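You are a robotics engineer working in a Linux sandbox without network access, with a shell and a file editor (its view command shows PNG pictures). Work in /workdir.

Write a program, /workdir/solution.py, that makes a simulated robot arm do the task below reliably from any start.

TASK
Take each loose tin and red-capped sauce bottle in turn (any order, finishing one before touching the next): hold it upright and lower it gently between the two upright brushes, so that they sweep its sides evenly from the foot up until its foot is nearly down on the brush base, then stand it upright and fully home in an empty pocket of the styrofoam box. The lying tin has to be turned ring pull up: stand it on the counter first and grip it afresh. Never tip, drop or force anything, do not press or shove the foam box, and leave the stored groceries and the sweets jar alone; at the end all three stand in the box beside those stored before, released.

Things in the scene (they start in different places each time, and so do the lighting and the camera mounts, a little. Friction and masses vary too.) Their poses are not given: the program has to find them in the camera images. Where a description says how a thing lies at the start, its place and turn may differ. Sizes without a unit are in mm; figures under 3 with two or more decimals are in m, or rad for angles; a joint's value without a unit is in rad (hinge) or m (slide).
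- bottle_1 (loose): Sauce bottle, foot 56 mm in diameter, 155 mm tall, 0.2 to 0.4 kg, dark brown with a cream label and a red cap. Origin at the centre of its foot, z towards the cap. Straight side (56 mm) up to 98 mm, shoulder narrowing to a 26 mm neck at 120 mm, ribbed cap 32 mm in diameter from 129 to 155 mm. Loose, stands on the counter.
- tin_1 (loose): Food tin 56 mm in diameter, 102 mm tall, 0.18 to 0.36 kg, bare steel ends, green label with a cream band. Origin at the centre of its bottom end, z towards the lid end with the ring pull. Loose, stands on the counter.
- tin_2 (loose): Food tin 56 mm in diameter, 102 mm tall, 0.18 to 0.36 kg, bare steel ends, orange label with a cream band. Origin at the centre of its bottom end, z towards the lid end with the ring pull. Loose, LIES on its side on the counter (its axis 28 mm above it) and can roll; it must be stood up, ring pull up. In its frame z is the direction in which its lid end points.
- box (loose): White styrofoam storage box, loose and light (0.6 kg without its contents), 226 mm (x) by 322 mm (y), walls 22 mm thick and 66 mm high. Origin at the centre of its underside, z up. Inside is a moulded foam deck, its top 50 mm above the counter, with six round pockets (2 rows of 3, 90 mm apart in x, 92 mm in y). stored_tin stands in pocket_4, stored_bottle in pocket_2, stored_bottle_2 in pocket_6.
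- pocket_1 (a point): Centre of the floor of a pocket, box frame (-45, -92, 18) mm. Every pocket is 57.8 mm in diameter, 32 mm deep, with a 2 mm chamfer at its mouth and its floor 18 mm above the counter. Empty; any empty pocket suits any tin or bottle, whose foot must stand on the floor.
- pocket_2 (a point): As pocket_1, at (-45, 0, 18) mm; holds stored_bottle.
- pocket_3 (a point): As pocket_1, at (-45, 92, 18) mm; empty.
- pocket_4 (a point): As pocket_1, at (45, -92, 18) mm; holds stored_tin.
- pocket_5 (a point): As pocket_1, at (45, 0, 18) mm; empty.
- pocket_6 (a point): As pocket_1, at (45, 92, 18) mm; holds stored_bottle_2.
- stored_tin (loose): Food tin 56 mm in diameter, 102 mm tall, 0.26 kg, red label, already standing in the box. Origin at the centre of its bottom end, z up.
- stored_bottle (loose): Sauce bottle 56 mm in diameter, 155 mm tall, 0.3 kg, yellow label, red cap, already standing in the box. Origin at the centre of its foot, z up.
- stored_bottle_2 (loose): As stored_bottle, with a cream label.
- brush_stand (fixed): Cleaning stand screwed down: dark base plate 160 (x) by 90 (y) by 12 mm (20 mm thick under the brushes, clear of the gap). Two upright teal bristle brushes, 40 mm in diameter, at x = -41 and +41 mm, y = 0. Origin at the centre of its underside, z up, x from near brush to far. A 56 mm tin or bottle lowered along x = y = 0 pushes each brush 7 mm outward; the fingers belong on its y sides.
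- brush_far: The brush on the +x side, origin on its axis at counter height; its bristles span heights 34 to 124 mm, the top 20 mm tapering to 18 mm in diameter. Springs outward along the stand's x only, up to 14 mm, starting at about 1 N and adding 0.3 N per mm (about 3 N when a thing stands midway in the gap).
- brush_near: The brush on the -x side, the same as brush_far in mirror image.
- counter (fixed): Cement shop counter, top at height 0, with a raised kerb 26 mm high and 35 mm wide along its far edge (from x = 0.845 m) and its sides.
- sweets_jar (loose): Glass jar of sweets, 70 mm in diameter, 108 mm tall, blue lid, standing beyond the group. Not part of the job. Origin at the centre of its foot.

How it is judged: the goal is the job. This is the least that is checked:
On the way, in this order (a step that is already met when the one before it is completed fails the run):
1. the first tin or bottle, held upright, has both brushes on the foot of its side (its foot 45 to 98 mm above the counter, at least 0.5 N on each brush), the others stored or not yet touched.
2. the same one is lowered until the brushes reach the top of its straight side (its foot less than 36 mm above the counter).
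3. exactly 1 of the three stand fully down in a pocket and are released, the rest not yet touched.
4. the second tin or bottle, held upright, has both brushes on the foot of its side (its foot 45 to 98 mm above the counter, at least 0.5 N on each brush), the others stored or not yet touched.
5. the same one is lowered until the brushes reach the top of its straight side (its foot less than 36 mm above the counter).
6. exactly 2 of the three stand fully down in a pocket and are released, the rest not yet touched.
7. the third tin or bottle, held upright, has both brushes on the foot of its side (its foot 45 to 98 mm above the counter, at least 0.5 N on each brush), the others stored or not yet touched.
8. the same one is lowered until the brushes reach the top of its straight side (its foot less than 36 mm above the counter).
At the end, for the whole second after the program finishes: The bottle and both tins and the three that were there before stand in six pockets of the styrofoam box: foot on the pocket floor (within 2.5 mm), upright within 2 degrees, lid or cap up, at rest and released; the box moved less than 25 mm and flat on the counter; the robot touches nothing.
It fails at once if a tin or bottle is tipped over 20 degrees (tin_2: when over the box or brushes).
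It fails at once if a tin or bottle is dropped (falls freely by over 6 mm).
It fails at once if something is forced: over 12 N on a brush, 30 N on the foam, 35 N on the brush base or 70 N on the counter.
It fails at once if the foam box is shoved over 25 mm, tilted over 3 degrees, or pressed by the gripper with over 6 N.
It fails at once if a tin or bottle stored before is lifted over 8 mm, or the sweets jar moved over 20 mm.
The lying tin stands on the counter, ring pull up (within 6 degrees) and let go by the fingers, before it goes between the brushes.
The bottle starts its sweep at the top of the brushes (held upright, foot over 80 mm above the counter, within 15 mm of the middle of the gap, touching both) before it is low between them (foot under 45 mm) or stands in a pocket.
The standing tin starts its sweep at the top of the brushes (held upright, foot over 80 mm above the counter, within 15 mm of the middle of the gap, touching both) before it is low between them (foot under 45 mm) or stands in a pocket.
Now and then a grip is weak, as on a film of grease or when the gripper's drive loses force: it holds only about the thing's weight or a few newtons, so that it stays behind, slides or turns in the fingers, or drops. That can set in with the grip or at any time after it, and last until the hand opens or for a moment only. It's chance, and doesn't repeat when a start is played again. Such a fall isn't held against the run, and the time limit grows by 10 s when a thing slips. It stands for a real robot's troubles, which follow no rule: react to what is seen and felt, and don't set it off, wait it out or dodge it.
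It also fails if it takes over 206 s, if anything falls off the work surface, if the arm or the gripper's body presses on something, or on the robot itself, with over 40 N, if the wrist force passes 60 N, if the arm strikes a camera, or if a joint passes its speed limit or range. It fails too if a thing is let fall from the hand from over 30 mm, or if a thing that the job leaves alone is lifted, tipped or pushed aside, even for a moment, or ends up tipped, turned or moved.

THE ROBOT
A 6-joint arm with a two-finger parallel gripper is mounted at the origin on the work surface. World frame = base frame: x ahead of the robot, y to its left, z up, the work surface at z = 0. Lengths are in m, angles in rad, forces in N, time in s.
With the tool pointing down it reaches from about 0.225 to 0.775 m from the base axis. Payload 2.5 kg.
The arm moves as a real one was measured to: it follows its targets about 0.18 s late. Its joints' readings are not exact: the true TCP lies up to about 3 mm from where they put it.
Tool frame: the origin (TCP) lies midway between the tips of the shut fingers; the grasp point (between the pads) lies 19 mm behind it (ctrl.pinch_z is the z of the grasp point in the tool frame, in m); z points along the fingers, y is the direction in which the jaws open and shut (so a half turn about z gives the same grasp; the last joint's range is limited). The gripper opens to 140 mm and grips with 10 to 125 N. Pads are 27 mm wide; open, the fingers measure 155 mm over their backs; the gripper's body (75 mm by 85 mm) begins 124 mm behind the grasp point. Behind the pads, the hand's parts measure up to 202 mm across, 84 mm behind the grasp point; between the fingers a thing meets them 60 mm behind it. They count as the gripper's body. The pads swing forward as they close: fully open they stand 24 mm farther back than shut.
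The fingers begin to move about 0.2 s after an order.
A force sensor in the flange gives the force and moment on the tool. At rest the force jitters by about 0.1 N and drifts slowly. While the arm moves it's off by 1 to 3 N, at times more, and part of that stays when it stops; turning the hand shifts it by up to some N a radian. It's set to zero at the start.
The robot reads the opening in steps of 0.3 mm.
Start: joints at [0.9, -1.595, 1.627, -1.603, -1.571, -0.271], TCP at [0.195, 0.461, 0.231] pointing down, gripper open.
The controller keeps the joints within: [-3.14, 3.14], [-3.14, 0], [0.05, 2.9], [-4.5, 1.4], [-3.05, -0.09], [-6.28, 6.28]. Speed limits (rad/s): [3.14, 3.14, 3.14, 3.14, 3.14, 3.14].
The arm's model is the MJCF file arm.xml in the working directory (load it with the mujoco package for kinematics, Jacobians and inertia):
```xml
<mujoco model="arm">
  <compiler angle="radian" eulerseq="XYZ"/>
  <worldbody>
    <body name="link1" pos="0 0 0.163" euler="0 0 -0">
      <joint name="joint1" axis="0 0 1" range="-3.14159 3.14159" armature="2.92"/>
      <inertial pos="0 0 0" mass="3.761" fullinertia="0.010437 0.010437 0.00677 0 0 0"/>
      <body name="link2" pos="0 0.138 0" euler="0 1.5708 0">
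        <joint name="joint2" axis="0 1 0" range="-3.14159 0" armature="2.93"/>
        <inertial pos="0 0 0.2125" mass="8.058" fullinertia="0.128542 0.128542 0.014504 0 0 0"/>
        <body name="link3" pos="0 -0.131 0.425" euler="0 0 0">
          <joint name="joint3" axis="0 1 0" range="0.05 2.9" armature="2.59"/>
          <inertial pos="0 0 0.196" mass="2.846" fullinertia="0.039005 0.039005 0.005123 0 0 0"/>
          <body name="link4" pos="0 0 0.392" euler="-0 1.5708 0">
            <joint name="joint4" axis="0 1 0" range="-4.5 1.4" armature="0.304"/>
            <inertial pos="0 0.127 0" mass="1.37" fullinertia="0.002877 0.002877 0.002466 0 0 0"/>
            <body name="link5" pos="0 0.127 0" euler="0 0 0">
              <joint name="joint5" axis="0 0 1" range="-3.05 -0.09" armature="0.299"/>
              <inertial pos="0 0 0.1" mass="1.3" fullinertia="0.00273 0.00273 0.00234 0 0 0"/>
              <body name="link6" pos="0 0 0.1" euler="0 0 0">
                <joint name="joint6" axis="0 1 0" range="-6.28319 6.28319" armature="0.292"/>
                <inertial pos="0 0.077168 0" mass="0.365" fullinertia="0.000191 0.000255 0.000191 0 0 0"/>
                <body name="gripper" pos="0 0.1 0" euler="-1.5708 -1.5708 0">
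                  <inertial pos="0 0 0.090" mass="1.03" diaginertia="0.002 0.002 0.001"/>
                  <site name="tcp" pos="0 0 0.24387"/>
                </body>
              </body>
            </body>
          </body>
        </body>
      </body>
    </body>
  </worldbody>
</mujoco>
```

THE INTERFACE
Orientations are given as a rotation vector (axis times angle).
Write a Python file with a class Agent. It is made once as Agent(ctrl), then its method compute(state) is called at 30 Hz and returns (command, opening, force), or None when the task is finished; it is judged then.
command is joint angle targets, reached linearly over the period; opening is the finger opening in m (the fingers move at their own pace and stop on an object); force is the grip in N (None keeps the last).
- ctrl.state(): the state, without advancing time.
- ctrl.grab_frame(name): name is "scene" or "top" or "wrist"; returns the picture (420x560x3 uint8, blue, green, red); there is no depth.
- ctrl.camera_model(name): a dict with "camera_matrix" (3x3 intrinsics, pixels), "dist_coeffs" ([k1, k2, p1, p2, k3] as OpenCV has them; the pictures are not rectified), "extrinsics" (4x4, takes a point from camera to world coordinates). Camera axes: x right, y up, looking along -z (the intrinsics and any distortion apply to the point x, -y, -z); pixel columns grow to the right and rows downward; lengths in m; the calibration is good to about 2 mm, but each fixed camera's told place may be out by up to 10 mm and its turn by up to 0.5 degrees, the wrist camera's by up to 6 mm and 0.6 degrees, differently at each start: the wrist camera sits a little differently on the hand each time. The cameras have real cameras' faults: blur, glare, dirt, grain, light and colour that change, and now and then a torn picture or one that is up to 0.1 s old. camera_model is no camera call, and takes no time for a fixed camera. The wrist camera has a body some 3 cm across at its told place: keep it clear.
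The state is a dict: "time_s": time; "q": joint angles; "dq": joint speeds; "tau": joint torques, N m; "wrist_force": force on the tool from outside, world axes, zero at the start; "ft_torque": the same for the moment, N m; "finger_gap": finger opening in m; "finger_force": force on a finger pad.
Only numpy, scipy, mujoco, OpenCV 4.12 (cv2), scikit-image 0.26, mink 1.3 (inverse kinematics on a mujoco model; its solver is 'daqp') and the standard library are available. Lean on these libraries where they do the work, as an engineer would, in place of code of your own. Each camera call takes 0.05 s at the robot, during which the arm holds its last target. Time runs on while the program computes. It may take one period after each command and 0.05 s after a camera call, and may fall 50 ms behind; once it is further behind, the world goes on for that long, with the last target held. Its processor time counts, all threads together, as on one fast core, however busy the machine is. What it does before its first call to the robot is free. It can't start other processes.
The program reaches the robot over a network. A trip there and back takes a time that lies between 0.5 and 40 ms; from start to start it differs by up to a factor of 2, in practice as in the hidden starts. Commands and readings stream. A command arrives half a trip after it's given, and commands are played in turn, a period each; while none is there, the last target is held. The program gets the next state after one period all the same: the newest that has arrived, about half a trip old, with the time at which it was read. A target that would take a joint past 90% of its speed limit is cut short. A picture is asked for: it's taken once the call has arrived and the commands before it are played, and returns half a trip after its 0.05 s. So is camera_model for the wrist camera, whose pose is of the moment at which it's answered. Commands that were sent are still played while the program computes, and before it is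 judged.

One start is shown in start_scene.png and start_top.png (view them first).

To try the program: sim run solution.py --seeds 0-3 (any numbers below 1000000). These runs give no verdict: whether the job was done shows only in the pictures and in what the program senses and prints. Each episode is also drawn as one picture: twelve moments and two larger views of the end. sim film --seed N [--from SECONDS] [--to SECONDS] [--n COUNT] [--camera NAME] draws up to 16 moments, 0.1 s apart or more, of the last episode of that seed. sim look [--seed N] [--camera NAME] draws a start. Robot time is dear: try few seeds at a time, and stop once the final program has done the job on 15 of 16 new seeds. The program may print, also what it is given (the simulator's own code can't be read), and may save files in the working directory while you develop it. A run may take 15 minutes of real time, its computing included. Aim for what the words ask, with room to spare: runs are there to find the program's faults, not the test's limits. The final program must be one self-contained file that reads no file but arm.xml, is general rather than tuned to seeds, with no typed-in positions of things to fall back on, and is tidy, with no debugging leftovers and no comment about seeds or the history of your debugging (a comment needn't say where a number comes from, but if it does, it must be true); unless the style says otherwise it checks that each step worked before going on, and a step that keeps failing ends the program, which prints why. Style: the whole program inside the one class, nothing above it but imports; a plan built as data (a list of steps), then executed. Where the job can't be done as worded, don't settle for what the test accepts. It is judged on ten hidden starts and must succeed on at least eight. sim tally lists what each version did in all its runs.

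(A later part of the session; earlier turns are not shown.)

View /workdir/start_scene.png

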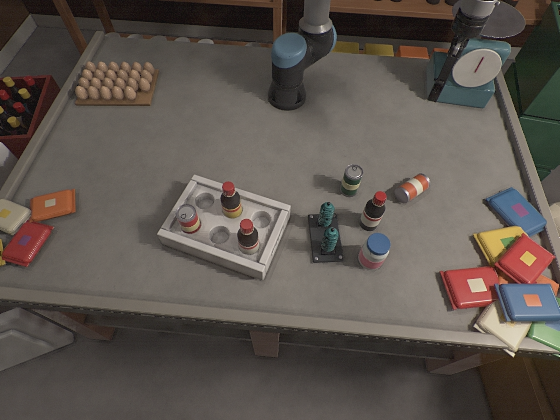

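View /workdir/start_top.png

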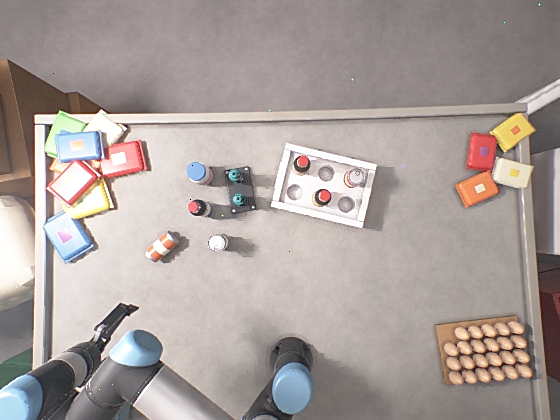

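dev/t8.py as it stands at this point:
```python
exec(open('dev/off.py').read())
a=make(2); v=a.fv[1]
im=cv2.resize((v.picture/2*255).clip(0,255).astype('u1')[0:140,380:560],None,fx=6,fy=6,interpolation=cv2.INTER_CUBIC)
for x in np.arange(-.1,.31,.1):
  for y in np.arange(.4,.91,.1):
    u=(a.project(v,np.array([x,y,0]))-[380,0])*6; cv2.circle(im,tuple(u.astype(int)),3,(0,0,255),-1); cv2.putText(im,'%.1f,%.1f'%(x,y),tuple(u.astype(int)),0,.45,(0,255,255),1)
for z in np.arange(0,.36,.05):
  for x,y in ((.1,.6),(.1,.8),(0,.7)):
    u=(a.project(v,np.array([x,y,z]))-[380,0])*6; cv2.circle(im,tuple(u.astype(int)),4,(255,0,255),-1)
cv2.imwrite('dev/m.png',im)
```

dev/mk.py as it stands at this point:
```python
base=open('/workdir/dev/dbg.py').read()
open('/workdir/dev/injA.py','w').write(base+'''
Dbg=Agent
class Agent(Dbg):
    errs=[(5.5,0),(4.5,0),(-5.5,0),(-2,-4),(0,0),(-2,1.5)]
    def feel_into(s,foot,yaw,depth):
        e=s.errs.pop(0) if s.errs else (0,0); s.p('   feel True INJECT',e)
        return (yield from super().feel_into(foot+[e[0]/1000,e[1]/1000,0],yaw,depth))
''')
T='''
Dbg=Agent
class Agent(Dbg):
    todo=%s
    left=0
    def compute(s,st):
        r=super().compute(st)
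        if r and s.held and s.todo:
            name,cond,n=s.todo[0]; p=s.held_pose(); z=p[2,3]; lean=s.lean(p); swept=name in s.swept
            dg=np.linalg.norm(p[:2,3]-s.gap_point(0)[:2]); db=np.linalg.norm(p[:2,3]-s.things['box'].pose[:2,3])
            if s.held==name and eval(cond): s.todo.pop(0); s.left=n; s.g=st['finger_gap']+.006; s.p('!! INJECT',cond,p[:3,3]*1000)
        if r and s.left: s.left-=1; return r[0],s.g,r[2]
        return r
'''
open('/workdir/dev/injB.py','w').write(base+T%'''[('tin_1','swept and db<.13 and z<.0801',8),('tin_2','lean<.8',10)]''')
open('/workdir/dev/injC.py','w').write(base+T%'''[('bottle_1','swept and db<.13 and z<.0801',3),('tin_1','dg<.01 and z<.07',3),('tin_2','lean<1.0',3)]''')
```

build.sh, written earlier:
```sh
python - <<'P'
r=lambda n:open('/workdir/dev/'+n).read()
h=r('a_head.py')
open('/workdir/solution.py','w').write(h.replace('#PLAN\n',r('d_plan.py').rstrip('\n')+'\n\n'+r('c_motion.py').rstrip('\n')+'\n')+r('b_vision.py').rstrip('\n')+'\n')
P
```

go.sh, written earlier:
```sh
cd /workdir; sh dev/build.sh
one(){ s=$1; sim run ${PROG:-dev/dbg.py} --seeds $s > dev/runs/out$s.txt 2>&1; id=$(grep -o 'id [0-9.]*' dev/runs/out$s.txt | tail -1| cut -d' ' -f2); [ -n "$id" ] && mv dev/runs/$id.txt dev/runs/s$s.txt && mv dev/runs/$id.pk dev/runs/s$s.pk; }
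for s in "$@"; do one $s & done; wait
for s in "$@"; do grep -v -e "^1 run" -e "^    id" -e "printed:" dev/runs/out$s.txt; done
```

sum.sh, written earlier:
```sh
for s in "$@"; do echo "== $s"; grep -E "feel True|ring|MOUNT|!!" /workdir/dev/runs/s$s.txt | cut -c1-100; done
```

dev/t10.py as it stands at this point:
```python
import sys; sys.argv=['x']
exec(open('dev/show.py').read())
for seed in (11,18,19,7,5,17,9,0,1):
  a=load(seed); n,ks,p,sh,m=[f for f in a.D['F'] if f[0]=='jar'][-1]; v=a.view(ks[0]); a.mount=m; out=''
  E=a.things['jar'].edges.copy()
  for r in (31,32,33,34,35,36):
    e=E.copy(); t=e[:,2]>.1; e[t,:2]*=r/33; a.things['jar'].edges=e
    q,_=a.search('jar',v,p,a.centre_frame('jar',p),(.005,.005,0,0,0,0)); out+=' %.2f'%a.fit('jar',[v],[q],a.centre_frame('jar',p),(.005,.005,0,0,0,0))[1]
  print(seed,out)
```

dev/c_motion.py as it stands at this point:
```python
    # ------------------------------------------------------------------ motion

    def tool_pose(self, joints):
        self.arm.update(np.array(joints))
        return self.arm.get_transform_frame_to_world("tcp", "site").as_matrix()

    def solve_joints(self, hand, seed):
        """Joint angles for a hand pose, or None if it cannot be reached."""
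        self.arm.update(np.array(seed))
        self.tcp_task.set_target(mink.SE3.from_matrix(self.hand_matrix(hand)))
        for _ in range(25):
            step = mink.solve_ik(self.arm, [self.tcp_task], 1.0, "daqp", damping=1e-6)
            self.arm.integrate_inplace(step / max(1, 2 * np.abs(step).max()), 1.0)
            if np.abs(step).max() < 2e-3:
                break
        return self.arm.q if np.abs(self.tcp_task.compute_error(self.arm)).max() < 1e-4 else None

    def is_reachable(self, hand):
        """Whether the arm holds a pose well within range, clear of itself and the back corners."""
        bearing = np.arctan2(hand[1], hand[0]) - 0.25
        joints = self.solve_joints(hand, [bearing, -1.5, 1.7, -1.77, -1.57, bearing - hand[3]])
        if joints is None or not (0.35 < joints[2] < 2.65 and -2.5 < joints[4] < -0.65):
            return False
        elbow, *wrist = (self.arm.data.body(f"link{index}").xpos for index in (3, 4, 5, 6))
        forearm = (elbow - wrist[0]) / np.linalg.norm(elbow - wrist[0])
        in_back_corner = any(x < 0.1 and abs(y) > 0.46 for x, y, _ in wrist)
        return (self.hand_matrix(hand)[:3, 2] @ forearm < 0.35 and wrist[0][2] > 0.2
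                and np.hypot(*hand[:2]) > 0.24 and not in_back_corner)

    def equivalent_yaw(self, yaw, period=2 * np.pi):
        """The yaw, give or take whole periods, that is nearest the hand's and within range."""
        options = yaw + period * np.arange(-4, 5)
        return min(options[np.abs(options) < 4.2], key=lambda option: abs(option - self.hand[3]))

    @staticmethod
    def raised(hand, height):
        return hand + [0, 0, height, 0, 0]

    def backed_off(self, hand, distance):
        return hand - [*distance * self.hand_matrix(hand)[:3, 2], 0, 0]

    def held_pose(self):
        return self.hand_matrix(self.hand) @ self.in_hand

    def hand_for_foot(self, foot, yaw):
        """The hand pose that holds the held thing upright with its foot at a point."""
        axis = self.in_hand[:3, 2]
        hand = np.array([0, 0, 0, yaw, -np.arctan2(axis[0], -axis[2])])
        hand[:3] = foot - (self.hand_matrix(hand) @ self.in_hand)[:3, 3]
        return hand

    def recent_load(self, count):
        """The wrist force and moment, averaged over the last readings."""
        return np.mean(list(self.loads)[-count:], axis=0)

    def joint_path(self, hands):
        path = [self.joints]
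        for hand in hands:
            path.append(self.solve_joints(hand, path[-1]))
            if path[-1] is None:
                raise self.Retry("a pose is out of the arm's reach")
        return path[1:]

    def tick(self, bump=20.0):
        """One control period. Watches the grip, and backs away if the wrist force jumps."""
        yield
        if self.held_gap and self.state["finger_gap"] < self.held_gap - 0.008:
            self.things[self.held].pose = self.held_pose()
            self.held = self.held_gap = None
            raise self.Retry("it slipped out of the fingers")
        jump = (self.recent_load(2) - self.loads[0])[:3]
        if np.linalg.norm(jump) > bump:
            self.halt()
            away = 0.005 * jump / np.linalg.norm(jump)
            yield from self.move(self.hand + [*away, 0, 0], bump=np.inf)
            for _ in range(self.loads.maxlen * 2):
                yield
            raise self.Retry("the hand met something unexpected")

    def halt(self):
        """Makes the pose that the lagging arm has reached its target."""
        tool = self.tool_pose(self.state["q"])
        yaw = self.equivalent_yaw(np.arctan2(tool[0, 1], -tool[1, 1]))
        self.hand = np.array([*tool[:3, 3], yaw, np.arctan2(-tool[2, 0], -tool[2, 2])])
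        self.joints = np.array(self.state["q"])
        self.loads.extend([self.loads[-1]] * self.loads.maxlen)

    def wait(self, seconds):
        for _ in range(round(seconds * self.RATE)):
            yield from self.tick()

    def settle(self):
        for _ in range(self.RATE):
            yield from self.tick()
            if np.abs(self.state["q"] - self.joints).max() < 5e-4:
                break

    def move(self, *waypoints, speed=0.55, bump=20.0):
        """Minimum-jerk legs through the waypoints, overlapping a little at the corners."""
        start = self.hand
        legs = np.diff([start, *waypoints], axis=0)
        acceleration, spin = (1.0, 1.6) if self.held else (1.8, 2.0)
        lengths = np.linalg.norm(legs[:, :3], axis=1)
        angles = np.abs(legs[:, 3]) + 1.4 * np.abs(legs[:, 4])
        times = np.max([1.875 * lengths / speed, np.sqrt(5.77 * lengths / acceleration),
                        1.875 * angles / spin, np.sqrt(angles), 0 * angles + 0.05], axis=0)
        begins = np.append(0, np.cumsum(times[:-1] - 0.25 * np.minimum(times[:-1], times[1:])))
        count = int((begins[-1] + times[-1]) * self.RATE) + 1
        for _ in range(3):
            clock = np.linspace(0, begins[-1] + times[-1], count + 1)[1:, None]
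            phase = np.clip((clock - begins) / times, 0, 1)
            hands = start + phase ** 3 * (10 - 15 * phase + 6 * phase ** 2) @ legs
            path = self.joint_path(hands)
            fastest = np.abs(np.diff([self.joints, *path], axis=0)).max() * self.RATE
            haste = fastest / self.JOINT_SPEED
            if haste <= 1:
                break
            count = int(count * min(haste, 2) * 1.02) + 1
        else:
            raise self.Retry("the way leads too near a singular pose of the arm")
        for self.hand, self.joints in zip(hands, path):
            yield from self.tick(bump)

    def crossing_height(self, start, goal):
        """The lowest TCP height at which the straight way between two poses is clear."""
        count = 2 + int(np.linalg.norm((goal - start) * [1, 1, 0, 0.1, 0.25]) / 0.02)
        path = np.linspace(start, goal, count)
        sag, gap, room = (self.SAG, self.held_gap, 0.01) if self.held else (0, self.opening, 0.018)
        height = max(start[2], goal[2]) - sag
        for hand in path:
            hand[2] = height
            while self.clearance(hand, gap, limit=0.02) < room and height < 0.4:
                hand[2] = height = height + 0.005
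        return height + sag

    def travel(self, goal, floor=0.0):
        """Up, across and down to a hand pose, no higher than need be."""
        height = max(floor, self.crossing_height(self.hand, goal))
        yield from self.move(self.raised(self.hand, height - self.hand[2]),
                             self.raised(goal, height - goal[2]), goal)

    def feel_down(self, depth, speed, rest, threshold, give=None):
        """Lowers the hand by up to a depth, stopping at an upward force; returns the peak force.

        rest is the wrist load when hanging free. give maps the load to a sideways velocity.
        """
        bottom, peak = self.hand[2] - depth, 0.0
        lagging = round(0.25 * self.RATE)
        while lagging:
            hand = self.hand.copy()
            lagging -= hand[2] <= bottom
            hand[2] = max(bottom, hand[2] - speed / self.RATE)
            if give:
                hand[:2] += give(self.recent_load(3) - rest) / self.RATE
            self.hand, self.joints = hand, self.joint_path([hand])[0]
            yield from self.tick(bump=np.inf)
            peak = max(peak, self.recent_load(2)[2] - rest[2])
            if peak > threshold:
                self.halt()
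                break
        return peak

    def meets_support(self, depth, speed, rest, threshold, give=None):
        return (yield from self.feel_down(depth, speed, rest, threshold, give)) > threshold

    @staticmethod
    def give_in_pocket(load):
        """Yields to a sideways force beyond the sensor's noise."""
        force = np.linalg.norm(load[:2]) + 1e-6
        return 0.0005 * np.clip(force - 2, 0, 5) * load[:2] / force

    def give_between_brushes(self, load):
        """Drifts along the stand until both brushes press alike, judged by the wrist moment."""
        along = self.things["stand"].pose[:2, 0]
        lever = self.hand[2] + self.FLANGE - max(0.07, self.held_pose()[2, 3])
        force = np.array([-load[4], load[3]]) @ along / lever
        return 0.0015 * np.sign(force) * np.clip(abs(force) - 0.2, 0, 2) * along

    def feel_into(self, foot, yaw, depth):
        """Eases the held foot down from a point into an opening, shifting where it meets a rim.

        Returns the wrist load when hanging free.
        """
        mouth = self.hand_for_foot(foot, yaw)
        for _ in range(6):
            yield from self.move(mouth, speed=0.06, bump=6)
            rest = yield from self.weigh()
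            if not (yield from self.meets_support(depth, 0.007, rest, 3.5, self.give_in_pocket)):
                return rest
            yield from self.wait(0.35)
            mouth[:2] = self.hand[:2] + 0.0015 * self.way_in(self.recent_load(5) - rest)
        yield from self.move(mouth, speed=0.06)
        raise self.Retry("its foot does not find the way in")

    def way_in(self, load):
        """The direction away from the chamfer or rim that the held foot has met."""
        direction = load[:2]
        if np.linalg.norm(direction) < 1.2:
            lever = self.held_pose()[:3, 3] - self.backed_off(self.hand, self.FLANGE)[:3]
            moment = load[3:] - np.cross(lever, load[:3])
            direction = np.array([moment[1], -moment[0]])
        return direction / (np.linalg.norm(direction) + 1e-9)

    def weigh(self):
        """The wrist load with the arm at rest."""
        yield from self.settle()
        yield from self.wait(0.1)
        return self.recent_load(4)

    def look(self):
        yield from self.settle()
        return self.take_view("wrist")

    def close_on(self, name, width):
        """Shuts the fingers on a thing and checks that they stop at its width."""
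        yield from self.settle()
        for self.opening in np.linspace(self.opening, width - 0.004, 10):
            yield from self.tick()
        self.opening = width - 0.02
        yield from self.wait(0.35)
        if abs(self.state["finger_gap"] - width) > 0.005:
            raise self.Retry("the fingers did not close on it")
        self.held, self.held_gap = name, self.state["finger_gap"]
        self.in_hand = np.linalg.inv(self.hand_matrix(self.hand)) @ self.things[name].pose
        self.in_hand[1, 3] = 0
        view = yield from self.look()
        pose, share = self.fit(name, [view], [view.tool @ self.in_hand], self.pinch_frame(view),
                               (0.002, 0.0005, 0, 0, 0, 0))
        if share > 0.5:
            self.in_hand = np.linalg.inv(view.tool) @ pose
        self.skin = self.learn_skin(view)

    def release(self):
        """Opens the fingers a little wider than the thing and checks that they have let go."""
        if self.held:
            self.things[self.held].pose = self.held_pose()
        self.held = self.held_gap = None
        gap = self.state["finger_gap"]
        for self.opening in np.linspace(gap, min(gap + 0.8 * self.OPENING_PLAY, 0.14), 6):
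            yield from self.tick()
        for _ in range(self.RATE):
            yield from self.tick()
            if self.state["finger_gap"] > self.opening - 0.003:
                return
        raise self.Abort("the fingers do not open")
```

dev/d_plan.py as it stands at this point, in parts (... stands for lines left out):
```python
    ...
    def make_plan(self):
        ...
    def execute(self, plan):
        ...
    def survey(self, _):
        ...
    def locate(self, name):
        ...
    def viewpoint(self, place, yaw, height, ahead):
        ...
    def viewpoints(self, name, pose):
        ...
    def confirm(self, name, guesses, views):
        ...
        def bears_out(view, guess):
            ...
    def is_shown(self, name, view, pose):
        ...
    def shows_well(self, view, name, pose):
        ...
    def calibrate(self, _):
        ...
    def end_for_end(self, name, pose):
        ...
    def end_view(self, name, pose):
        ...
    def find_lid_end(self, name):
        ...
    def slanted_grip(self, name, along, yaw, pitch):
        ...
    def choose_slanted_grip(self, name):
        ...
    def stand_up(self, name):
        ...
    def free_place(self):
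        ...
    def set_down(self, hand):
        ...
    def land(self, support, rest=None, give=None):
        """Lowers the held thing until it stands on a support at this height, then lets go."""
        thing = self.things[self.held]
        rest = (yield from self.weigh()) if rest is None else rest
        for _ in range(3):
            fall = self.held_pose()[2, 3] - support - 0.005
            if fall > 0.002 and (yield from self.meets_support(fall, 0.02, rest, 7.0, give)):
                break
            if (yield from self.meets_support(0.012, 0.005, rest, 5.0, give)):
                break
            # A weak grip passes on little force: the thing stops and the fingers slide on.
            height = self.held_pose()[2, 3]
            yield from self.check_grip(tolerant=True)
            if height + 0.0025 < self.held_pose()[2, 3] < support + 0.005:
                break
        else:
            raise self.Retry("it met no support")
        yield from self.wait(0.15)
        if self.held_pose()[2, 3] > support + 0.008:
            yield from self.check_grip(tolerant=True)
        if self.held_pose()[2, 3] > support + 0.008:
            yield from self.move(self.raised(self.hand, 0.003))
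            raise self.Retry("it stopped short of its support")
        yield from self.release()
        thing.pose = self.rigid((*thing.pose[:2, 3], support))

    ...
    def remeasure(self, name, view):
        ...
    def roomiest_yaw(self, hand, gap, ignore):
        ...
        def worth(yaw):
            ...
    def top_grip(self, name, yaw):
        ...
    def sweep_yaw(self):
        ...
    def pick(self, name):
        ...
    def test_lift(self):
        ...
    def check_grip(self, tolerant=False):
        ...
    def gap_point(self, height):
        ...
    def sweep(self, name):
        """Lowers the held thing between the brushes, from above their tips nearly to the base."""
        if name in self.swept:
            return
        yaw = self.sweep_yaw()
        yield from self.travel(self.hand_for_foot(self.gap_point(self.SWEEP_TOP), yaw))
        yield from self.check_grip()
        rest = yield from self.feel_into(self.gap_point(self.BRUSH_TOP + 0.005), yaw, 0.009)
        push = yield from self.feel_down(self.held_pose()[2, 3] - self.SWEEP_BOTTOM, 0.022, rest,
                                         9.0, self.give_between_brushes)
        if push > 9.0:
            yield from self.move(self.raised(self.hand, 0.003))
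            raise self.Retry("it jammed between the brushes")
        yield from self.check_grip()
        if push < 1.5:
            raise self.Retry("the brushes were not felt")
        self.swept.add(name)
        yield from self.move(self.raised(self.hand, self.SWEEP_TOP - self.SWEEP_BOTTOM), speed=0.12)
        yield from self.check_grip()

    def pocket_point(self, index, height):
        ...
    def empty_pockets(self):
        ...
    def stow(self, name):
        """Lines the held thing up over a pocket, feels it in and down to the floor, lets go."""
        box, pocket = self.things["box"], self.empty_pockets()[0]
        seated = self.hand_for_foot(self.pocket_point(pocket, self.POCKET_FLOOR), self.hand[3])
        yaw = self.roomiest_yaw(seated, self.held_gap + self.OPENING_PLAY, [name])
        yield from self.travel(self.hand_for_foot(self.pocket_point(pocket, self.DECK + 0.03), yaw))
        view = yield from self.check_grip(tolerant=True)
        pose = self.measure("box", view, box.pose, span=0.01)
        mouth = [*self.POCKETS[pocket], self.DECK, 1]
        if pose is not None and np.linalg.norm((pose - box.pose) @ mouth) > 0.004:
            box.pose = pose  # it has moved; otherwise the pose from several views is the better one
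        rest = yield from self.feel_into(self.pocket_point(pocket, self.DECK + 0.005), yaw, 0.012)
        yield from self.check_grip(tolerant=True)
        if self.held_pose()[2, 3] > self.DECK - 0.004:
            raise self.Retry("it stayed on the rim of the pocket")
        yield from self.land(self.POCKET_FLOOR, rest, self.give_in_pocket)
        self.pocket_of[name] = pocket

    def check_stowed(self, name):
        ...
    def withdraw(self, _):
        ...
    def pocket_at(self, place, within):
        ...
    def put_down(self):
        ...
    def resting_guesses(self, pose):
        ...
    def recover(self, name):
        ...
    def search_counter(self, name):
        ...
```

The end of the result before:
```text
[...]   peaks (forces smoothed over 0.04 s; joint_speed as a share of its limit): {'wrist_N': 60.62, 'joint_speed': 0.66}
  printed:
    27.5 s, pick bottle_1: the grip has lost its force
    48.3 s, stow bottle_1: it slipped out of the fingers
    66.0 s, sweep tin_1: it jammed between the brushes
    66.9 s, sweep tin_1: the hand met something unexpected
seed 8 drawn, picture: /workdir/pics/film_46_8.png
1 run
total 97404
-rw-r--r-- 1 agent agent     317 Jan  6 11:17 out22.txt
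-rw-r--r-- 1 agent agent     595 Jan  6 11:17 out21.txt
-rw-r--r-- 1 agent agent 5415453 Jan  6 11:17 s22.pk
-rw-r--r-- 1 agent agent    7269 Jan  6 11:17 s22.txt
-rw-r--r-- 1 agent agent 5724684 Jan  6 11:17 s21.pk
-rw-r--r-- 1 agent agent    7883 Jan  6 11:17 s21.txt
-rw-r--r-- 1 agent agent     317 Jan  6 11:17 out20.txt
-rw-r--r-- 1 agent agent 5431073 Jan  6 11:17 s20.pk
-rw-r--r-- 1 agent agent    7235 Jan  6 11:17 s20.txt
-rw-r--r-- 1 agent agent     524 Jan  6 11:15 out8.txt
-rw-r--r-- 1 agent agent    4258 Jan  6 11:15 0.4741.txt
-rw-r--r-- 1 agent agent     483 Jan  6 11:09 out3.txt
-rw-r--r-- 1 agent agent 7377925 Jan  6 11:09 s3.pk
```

```bash
cd /workdir && tail -22 dev/runs/0.4741.txt | cut -c1-140; cat > dev/t8.py <<'E'
import sys,glob,re
sys.argv=sys.argv[:1]
exec(open('dev/show.py').read())
np.set_printoptions(precision=1,suppress=True)
for S in '0 7 9 11 17 18 19 20 21 22 3 5'.split():
    a=load(S); D=a.D; T=open(f'dev/runs/s{S}.txt').read().split('\n')
    cal=[f for f in D['F'] if f[0]=='box' and len(f[1])>1]
    if not cal: continue
    for f in D['F']:
        if f[0]=='box' and len(f[1])==1 and D['V'][f[1][0]]['held']:
            V=D['V'][f[1][0]]; n=V['held']; pk={'bottle_1':4,'tin_1':2,'tin_2':0}[n]
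            m=np.array([*a.POCKETS[pk],.05,1]); b=V['poses']['box']; t=V['st']['time_s']
            d=((f[2]-b)@m)[:2]*1000
            L=[l for l in D['L'] if t<l[0]<t+14]
            k=next((i for i,l in enumerate(L) if l[3]>L[0][3]+.004),len(L)-1)
            fin=(L[k][5]-L[0][5])[:2]*1000
            touches=sum(1 for x in T if 'feel True' in x and t<float(x.split()[0])<L[k][0] and float(x.split('foot')[1].split()[0])>30)
            F0=np.mean([l[1] for l in L[:4]],0); Fe=np.mean([l[1] for l in L[k-40:k-22]],0)
            print(S,n,'view-cal',d,'final shift',fin,'touches',touches,'F in pocket',(Fe-F0)[:2],'yaw %.0f'%np.degrees(L[0][5][3]))
E
python dev/t8.py
```

```text
  47.9 !! INJECT swept and db<.13 and z<.0801 [638.9 -87.2  80.1]
  48.3 !! stow it slipped out of the fingers
  48.3 recover bottle_1 [639.1 -87.1 201.4   8.2   0. ]
  49.6    fit bottle_1 [21] [638.2 -88.3  18. ] yaw 0.0 share 0.78 col 0.52
  49.6 check_stowed bottle_1 [639.1 -87.1 201.4   8.2   0. ]
  50.3    fit bottle_1 [22] [637.4 -88.4  13.5] yaw 0.0 share 0.77 col 0.44
  50.3 stand_up tin_1 [638.9 -87.2 207.4   8.2   0. ]
  50.3 pick tin_1 [638.9 -87.2 207.4   8.2   0. ]
  52.8    fit tin_1 [23] [403.6 242.4   0. ] yaw 0.0 share 0.76 col 0.20
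  52.8    ring 0.385
  54.0 close_on tin_1 [403.6 242.4  57.3   8.2   0. ]
  55.1    fit tin_1 [24] [403.9 242.3   0.4] yaw -0.0 share 0.85 col 0.25
  56.0    inhand [ -0.    0.2 -24.7] 0.0 -> [ -0.    0.2 -24.7] 0.0 like 0.99
  56.0 sweep tin_1 [403.6 242.4  69.3   8.2   0. ]
  58.3    inhand [ -0.    0.2 -24.7] 0.0 -> [ -0.    0.2 -24.7] 0.0 like 0.92
  61.3    feel False foot 120.0 moved [ 0.  0. -9.] Fmax [0.6 0.5 0.8] Mend [-0.01, -0.01, -0.01]
  63.5 !! INJECT dg<.01 and z<.07 [549.9 181.4  69.4]
  65.8    feel True foot 24.5 moved [  0.5   0.1 -95.5] Fmax [ 4.8  1.2 26.2] Mend [-0.05, 1.69, -0.03]
  66.0 !! sweep it jammed between the brushes
  66.0 recover tin_1 [550.5 181.7  84.8   8.2  -0.1]
  66.9 !! recover the hand met something unexpected
  66.9 recover tin_1 [551.2 181.6  77.3   8.2  -0.1]
0 bottle_1 view-cal [ 0.  -3.6] final shift [ 0.  -3.1] touches 0 F in pocket [-0.2  1.6] yaw 23
0 tin_1 view-cal [1.7 2.9] final shift [1.7 2.8] touches 0 F in pocket [0.  0.4] yaw 23
0 tin_2 view-cal [-2.9  1.4] final shift [-2.7  1.4] touches 0 F in pocket [ 0.2 -0.6] yaw 23
7 bottle_1 view-cal [-0.1 -1.2] final shift [ 0.  -0.1] touches 0 F in pocket [-0.1 -1. ] yaw 9
7 tin_1 view-cal [ 1.4 -0. ] final shift [0.1 0. ] touches 0 F in pocket [1.  0.4] yaw 39
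7 tin_2 view-cal [-1.3  0.7] final shift [-1.1  0.9] touches 1 F in pocket [-0.1 -0.1] yaw 39
9 bottle_1 view-cal [ 0.1 -1.2] final shift [ 0.1 -1. ] touches 0 F in pocket [0.1 0.2] yaw 6
9 tin_1 view-cal [0.2 1.6] final shift [0.2 1.6] touches 0 F in pocket [0.  0.2] yaw -14
9 tin_2 view-cal [-2.1 -0.2] final shift [-2.  -0.3] touches 0 F in pocket [-0.2 -0.4] yaw -14
11 bottle_1 view-cal [-0.5 -0.5] final shift [0.  0.1] touches 0 F in pocket [0.  0.7] yaw 4
11 tin_1 view-cal [1.3 1.3] final shift [0. 0.] touches 0 F in pocket [0.1 0. ] yaw 4
11 tin_2 view-cal [-0.9  1.4] final shift [-1.5  0.5] touches 2 F in pocket [ 0.4 -0.2] yaw 4
17 bottle_1 view-cal [ 0.2 -0.6] final shift [ 0.2 -0.5] touches 0 F in pocket [0.1 0.2] yaw 23
17 tin_1 view-cal [0.9 0.3] final shift [1.  0.3] touches 0 F in pocket [-0.   0.2] yaw 23
17 tin_2 view-cal [-2.   1.4] final shift [-2.   1.4] touches 0 F in pocket [0.4 0.2] yaw 23
18 bottle_1 view-cal [-0.1  0.2] final shift [-0.   0.2] touches 0 F in pocket [-0.1 -0.2] yaw 13
18 tin_1 view-cal [0.1 0.1] final shift [0. 0.] touches 0 F in pocket [ 0.6 -0.2] yaw 13
18 tin_2 view-cal [0.  0.6] final shift [-1.2 -0.5] touches 1 F in pocket [-0.3  0.9] yaw 13
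19 bottle_1 view-cal [-0.2 -0.8] final shift [0.  0.1] touches 0 F in pocket [0. 0.] yaw 12
19 tin_1 view-cal [1.7 1.4] final shift [ 0. -0.] touches 0 F in pocket [ 0.5 -0. ] yaw 12
19 tin_2 view-cal [-0.4  0.7] final shift [-0.1  0.2] touches 0 F in pocket [-0.5 -0. ] yaw 12
20 bottle_1 view-cal [-0.2 -1.6] final shift [-0.  -0.2] touches 0 F in pocket [-0.2 -1.4] yaw 1
20 tin_1 view-cal [ 0.4 -0.6] final shift [ 0. -0.] touches 0 F in pocket [0.1 0.4] yaw -29
20 tin_2 view-cal [-2.   0.3] final shift [-1.2 -0.1] touches 2 F in pocket [-0.1 -0.1] yaw -29
21 bottle_1 view-cal [-0.7 -1.3] final shift [-0.1 -0.1] touches 0 F in pocket [-0.6 -0.9] yaw 1
21 tin_1 view-cal [ 1.1 -0.8] final shift [0.1 0. ] touches 0 F in pocket [ 0.8 -0.4] yaw 1
21 tin_2 view-cal [-1.   1.4] final shift [  9.2 -14. ] touches 1 F in pocket [-3.6  6. ] yaw 1
22 bottle_1 view-cal [ 0.1 -2.3] final shift [ 0.  -0.7] touches 0 F in pocket [ 0.6 -2.4] yaw 4
22 tin_1 view-cal [ 1.7 -0.6] final shift [ 1.3 -0.4] touches 1 F in pocket [0.4 0.2] yaw 24
22 tin_2 view-cal [-1.4  0.5] final shift [-1.5  0.7] touches 1 F in pocket [-0.2 -0.2] yaw 24
3 bottle_1 view-cal [-0.7 -1.4] final shift [-0.1 -0.2] touches 0 F in pocket [-0.7 -1.2] yaw -17
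3 tin_1 view-cal [ 0.  -0.7] final shift [0. 0.] touches 0 F in pocket [-0.9  0.1] yaw -47
3 tin_2 view-cal [-0.2  2.6] final shift [-0. -0.] touches 0 F in pocket [-0.2  0.1] yaw 133
5 bottle_1 view-cal [-0.2 -1. ] final shift [-0.2 -0.9] touches 0 F in pocket [0.2 0.4] yaw 11
5 tin_1 view-cal [0.8 0.9] final shift [0.8 1. ] touches 0 F in pocket [0.1 0.2] yaw 31
5 tin_2 view-cal [-2.4  1.1] final shift [-3.5  0.1] touches 1 F in pocket [-0.1  0.4] yaw 31
```

```bash
cd /workdir && python - <<'E'
def rep(f,a,b):
    s=open(f).read(); assert s.count(a)==1,(a,s.count(a)); open(f,'w').write(s.replace(a,b))
rep('dev/c_motion.py','''backs away if the wrist force jumps."""''','''backs away if the wrist force leaps up."""''')
rep('dev/c_motion.py','''        jump = (self.recent_load(2) - self.loads[0])[:3]
        if np.linalg.norm(jump) > bump:
''','''        before, now = self.loads[0][:3], self.recent_load(2)[:3]
        jump = now - before
        if np.linalg.norm(jump) > bump and np.linalg.norm(now) > np.linalg.norm(before):
''')
rep('dev/c_motion.py','''        for _ in range(6):
            yield from self.move(mouth, speed=0.06, bump=6)
            rest''','''        yield from self.move(mouth, speed=0.06, bump=6)
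        for _ in range(6):
            rest''')
rep('dev/c_motion.py','''- rest)
        yield from self.move(mouth, speed=0.06)
''','''- rest)
            yield from self.move(mouth, speed=0.06)
''')
rep('dev/d_plan.py','''        mouth = [*self.POCKETS[pocket], self.DECK, 1]
        if pose is not None and np.linalg.norm((pose - box.pose) @ mouth) > 0.004:
            box.pose = pose  # it has moved; otherwise the pose from several views is the better one
        rest = yield from self.feel_into(self.pocket_point(pocket, self.DECK + 0.005), yaw, 0.012)
''','''        mouth = self.pocket_point(pocket, self.DECK + 0.005)
        if pose is not None:
            # A small shift is mostly the arm's error here, partly the error of a single view.
            shift = ((pose - box.pose) @ [*self.POCKETS[pocket], self.DECK, 1])[:3]
            moved = np.linalg.norm(shift) > 0.0045
            mouth += shift if moved else 0.7 * shift
            box.pose = pose if moved else box.pose
        rest = yield from self.feel_into(mouth, yaw, 0.012)
''')
rep('dev/d_plan.py','self.SWEEP_BOTTOM, 0.022, rest','self.SWEEP_BOTTOM, 0.017, rest')
rep('dev/d_plan.py','meets_support(fall, 0.02, rest','meets_support(fall, 0.015, rest')
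E
sh dev/build.sh; python dev/mk.py; rm dev/runs/0.4741.txt; (PROG=dev/injC.py sh dev/go.sh 8 > dev/o8.txt 2>&1 &) ; sleep 5; sh dev/go.sh 21 23 24; while pgrep -f "seeds 8" >/dev/null; do sleep 3; done; sleep 2; cat dev/o8.txt; sh dev/sum.sh 8 21 23 24
```

```text
seed 21: ran (148.82 s, 3.23 s of it while the program computed)
  peaks (forces smoothed over 0.04 s; joint_speed as a share of its limit): {'wrist_N': 7.06, 'joint_speed': 0.67}
    94.2 s, stand_up tin_2: the grip has lost its force
    Done: all three were swept and stand in the box.
seed 21 drawn, picture: /workdir/pics/film_53_21.png
seed 23: ran (129.65 s, 2.73 s of it while the program computed)
  peaks (forces smoothed over 0.04 s; joint_speed as a share of its limit): {'wrist_N': 7.62, 'joint_speed': 0.66}
    Done: all three were swept and stand in the box.
seed 23 drawn, picture: /workdir/pics/film_52_23.png
seed 24: ran (133.52 s, 2.89 s of it while the program computed)
  peaks (forces smoothed over 0.04 s; joint_speed as a share of its limit): {'wrist_N': 9.94, 'joint_speed': 0.66}
    Done: all three were swept and stand in the box.
seed 24 drawn, picture: /workdir/pics/film_51_24.png
seed 8: ran (160.97 s, 2.91 s of it while the program computed)
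  peaks (forces smoothed over 0.04 s; joint_speed as a share of its limit): {'wrist_N': 23.82, 'joint_speed': 0.66}
    41.0 s, stow bottle_1: it slipped out of the fingers
    59.8 s, sweep tin_1: it jammed between the brushes
    101.8 s, stand_up tin_2: it slipped out of the fingers
    Done: all three were swept and stand in the box.
seed 8 drawn, picture: /workdir/pics/film_50_8.png
== 8
  13.0    MOUNT [2.  1.  1.9] [0.14, 0.25, 0.05]
  16.3    ring 0.255
  35.5    feel False foot 20.0 moved [  -0.   -0. -100.] Fmax [1.1 0.9 5.8] Mend [0.0, 0.06, 0.04]
  40.6 !! INJECT swept and db<.13 and z<.0801 [638.9 -87.2  80.1]
  41.0 !! stow it slipped out of the fingers
  45.5    ring 0.386
  57.0 !! INJECT dg<.01 and z<.07 [549.8 181.3  69.6]
  59.7    feel True foot 27.5 moved [  0.2   0.1 -92.5] Fmax [ 3.8  0.9 20.2] Mend [-0.1, 1.25, -0.06]
  59.8 !! sweep it jammed between the brushes
  61.2    feel True foot 10.8 moved [-0.   0.  -2.7] Fmax [1.1 0.4 6.6] Mend [-0.06, 0.34, -0.03]
  63.4    ring 0.340
  64.5    ring 0.418
  78.4    feel False foot 20.0 moved [  -0.5   -0.1 -100. ] Fmax [0.9 1.  4.7] Mend [0.0, 0.05, 0.0]
  86.6    feel False foot 43.0 moved [  0.   0. -12.] Fmax [0.6 0.8 0.9] Mend [-0.0, -0.0, -0.0]
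  89.6    feel True foot 18.3 moved [ 0.1  0.  -4.7] Fmax [1.6 0.8 7.8] Mend [0.16, 0.51, 0.0]
  94.8    ring 0.138
 101.4 !! INJECT lean<1.0 [408.8 349.9  56.8]
 101.8 !! set_down it slipped out of the fingers
 101.8 !! stand_up it slipped out of the fingers
 113.3    ring 0.003
 126.2    feel True foot 1.8 moved [-0.  -0.  -3.2] Fmax [1.  1.9 7.4] Mend [0.6, 1.6, 0.45]
 129.8    ring 0.399
 144.8    feel False foot 20.0 moved [  -0.4   -0.1 -100. ] Fmax [1.5 1.1 4.7] Mend [0.0, 0.05, 0.01]
 154.0    feel False foot 43.0 moved [  0.   0. -12.] Fmax [0.7 0.5 0.6] Mend [0.01, 0.01, 0.0]
 156.9    feel True foot 18.6 moved [ 0.   0.  -4.4] Fmax [0.8 1.2 5.9] Mend [0.23, 0.3, -0.01]
== 21
  14.4    MOUNT [ 0.1 -1.   0.9] [-0.17, 0.29, 0.06]
  16.9    ring 0.301
  37.8    feel False foot 20.0 moved [  -0.4   -0.  -100. ] Fmax [0.9 0.9 5.5] Mend [0.0, 0.06, 0.0]
  47.0    feel False foot 43.0 moved [  0.   0. -12.] Fmax [1.  0.8 0.6] Mend [0.01, -0.0, 0.01]
  49.9    feel True foot 18.4 moved [ 0.   0.1 -4.6] Fmax [0.7 1.3 6.3] Mend [0.58, 0.2, 0.0]
  54.7    ring 0.418
  69.3    feel False foot 20.0 moved [  -0.3   -0.  -100. ] Fmax [1.4 0.8 5. ] Mend [0.02, 0.05, -0.01]
  78.1    feel False foot 43.0 moved [  0.   0. -12.] Fmax [0.9 0.6 0.8] Mend [0.01, -0.01, 0.02]
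  81.0    feel True foot 18.5 moved [ 0.   0.  -4.5] Fmax [1.1 0.7 6.7] Mend [0.25, 0.31, 0.02]
  85.4    ring 0.006
  87.9    ring 0.212
  93.8    feel True foot 39.4 moved [ 0.2  0.1 -0.6] Fmax [1.2 0.4 6.1] Mend [-0.91, -0.24, -0.07]
  94.2 !! stand_up the grip has lost its force
  99.0    ring 0.002
 101.6    ring 0.163
 113.0    feel True foot 1.9 moved [ 0.   0.1 -3.1] Fmax [1.1 1.2 6.3] Mend [1.16, 0.7, 0.33]
 117.1    ring 0.357
 132.0    feel False foot 20.0 moved [  -0.5   -0.  -100. ] Fmax [1.4 1.  4.5] Mend [0.03, 0.05, 0.0]
 141.8    feel False foot 43.0 moved [  0.   0. -12.] Fmax [0.6 0.9 0.7] Mend [-0.01, -0.01, -0.0]
 144.8    feel True foot 18.3 moved [ 0.1 -0.1 -4.7] Fmax [0.7 0.9 7.1] Mend [0.38, 0.24, -0.01]
== 23
  13.5    MOUNT [-1.3  1.8 -0.9] [0.29, 0.09, 0.02]
  16.9    ring 0.179
  36.5    feel False foot 20.0 moved [  -0.   -0. -100.] Fmax [0.9 0.9 5.1] Mend [0.0, 0.06, 0.02]
  45.7    feel False foot 43.0 moved [  0.   0. -12.] Fmax [0.7 0.7 1. ] Mend [-0.02, 0.01, -0.01]
  48.6    feel True foot 18.6 moved [ 0.   0.1 -4.4] Fmax [0.9 1.6 7.2] Mend [0.55, 0.35, -0.01]
  52.7    ring 0.198
  67.2    feel False foot 20.0 moved [  -0.2   -0.  -100. ] Fmax [0.8 1.3 4.1] Mend [-0.02, 0.05, 0.0]
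  75.6    feel False foot 43.0 moved [  0.   0. -12.] Fmax [0.6 0.6 0.8] Mend [0.01, -0.01, 0.0]
  78.5    feel True foot 18.4 moved [-0.   0.  -4.6] Fmax [0.8 0.8 5.9] Mend [0.12, 0.31, -0.0]
  83.7    ring 0.279
  94.9    feel True foot 1.2 moved [-0.   0.  -3.8] Fmax [0.7 1.7 7.5] Mend [0.85, 1.46, 0.43]
  98.6    ring 0.312
 113.5    feel False foot 20.0 moved [  -0.4   -0.  -100. ] Fmax [1.3 0.7 4.1] Mend [0.02, 0.05, 0.0]
 122.7    feel False foot 43.0 moved [  0.   0. -12.] Fmax [0.7 1.  0.9] Mend [0.0, 0.01, -0.02]
 125.7    feel True foot 18.3 moved [ 0.1 -0.  -4.7] Fmax [0.5 1.3 6.6] Mend [0.26, 0.25, -0.02]
== 24
  13.4    MOUNT [ 3.1 -4.6  2.8] [-0.21, -0.35, -0.07]
  15.3    ring 0.005
  17.0    ring 0.112
  37.6    feel False foot 20.0 moved [  -0.   -0. -100.] Fmax [0.9 2.1 5.9] Mend [0.04, 0.06, -0.02]
  46.9    feel False foot 43.0 moved [  0.   0. -12.] Fmax [0.6 0.8 0.7] Mend [-0.0, -0.01, -0.01]
  49.8    feel True foot 18.6 moved [ 0.   0.1 -4.4] Fmax [0.6 0.8 7.1] Mend [0.56, 0.29, 0.01]
  53.8    ring 0.224
  68.3    feel False foot 20.0 moved [  -0.6   -0.  -100. ] Fmax [1.3 1.4 4.5] Mend [0.03, 0.05, 0.01]
  76.8    feel False foot 43.0 moved [  0.   0. -12.] Fmax [0.7 1.5 1. ] Mend [0.28, -0.06, -0.01]
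  79.8    feel True foot 18.0 moved [-0.   0.2 -5. ] Fmax [1.8 2.8 7.5] Mend [0.81, 0.67, -0.06]
  83.6    ring 0.005
  86.5    ring 0.274
  98.0    feel True foot 1.3 moved [-0.   0.  -3.7] Fmax [1.3 1.7 7.4] Mend [1.37, 1.02, 0.42]
 101.9    ring 0.346
 117.0    feel False foot 20.0 moved [  -0.2   -0.  -100. ] Fmax [0.9 1.  3.9] Mend [0.04, 0.04, 0.01]
 126.6    feel False foot 43.0 moved [  0.   0. -12.] Fmax [0.8 0.6 0.9] Mend [-0.0, -0.01, -0.0]
 129.5    feel True foot 18.5 moved [ 0.  -0.  -4.5] Fmax [0.8 1.1 6.8] Mend [0.29, 0.3, -0.05]
```

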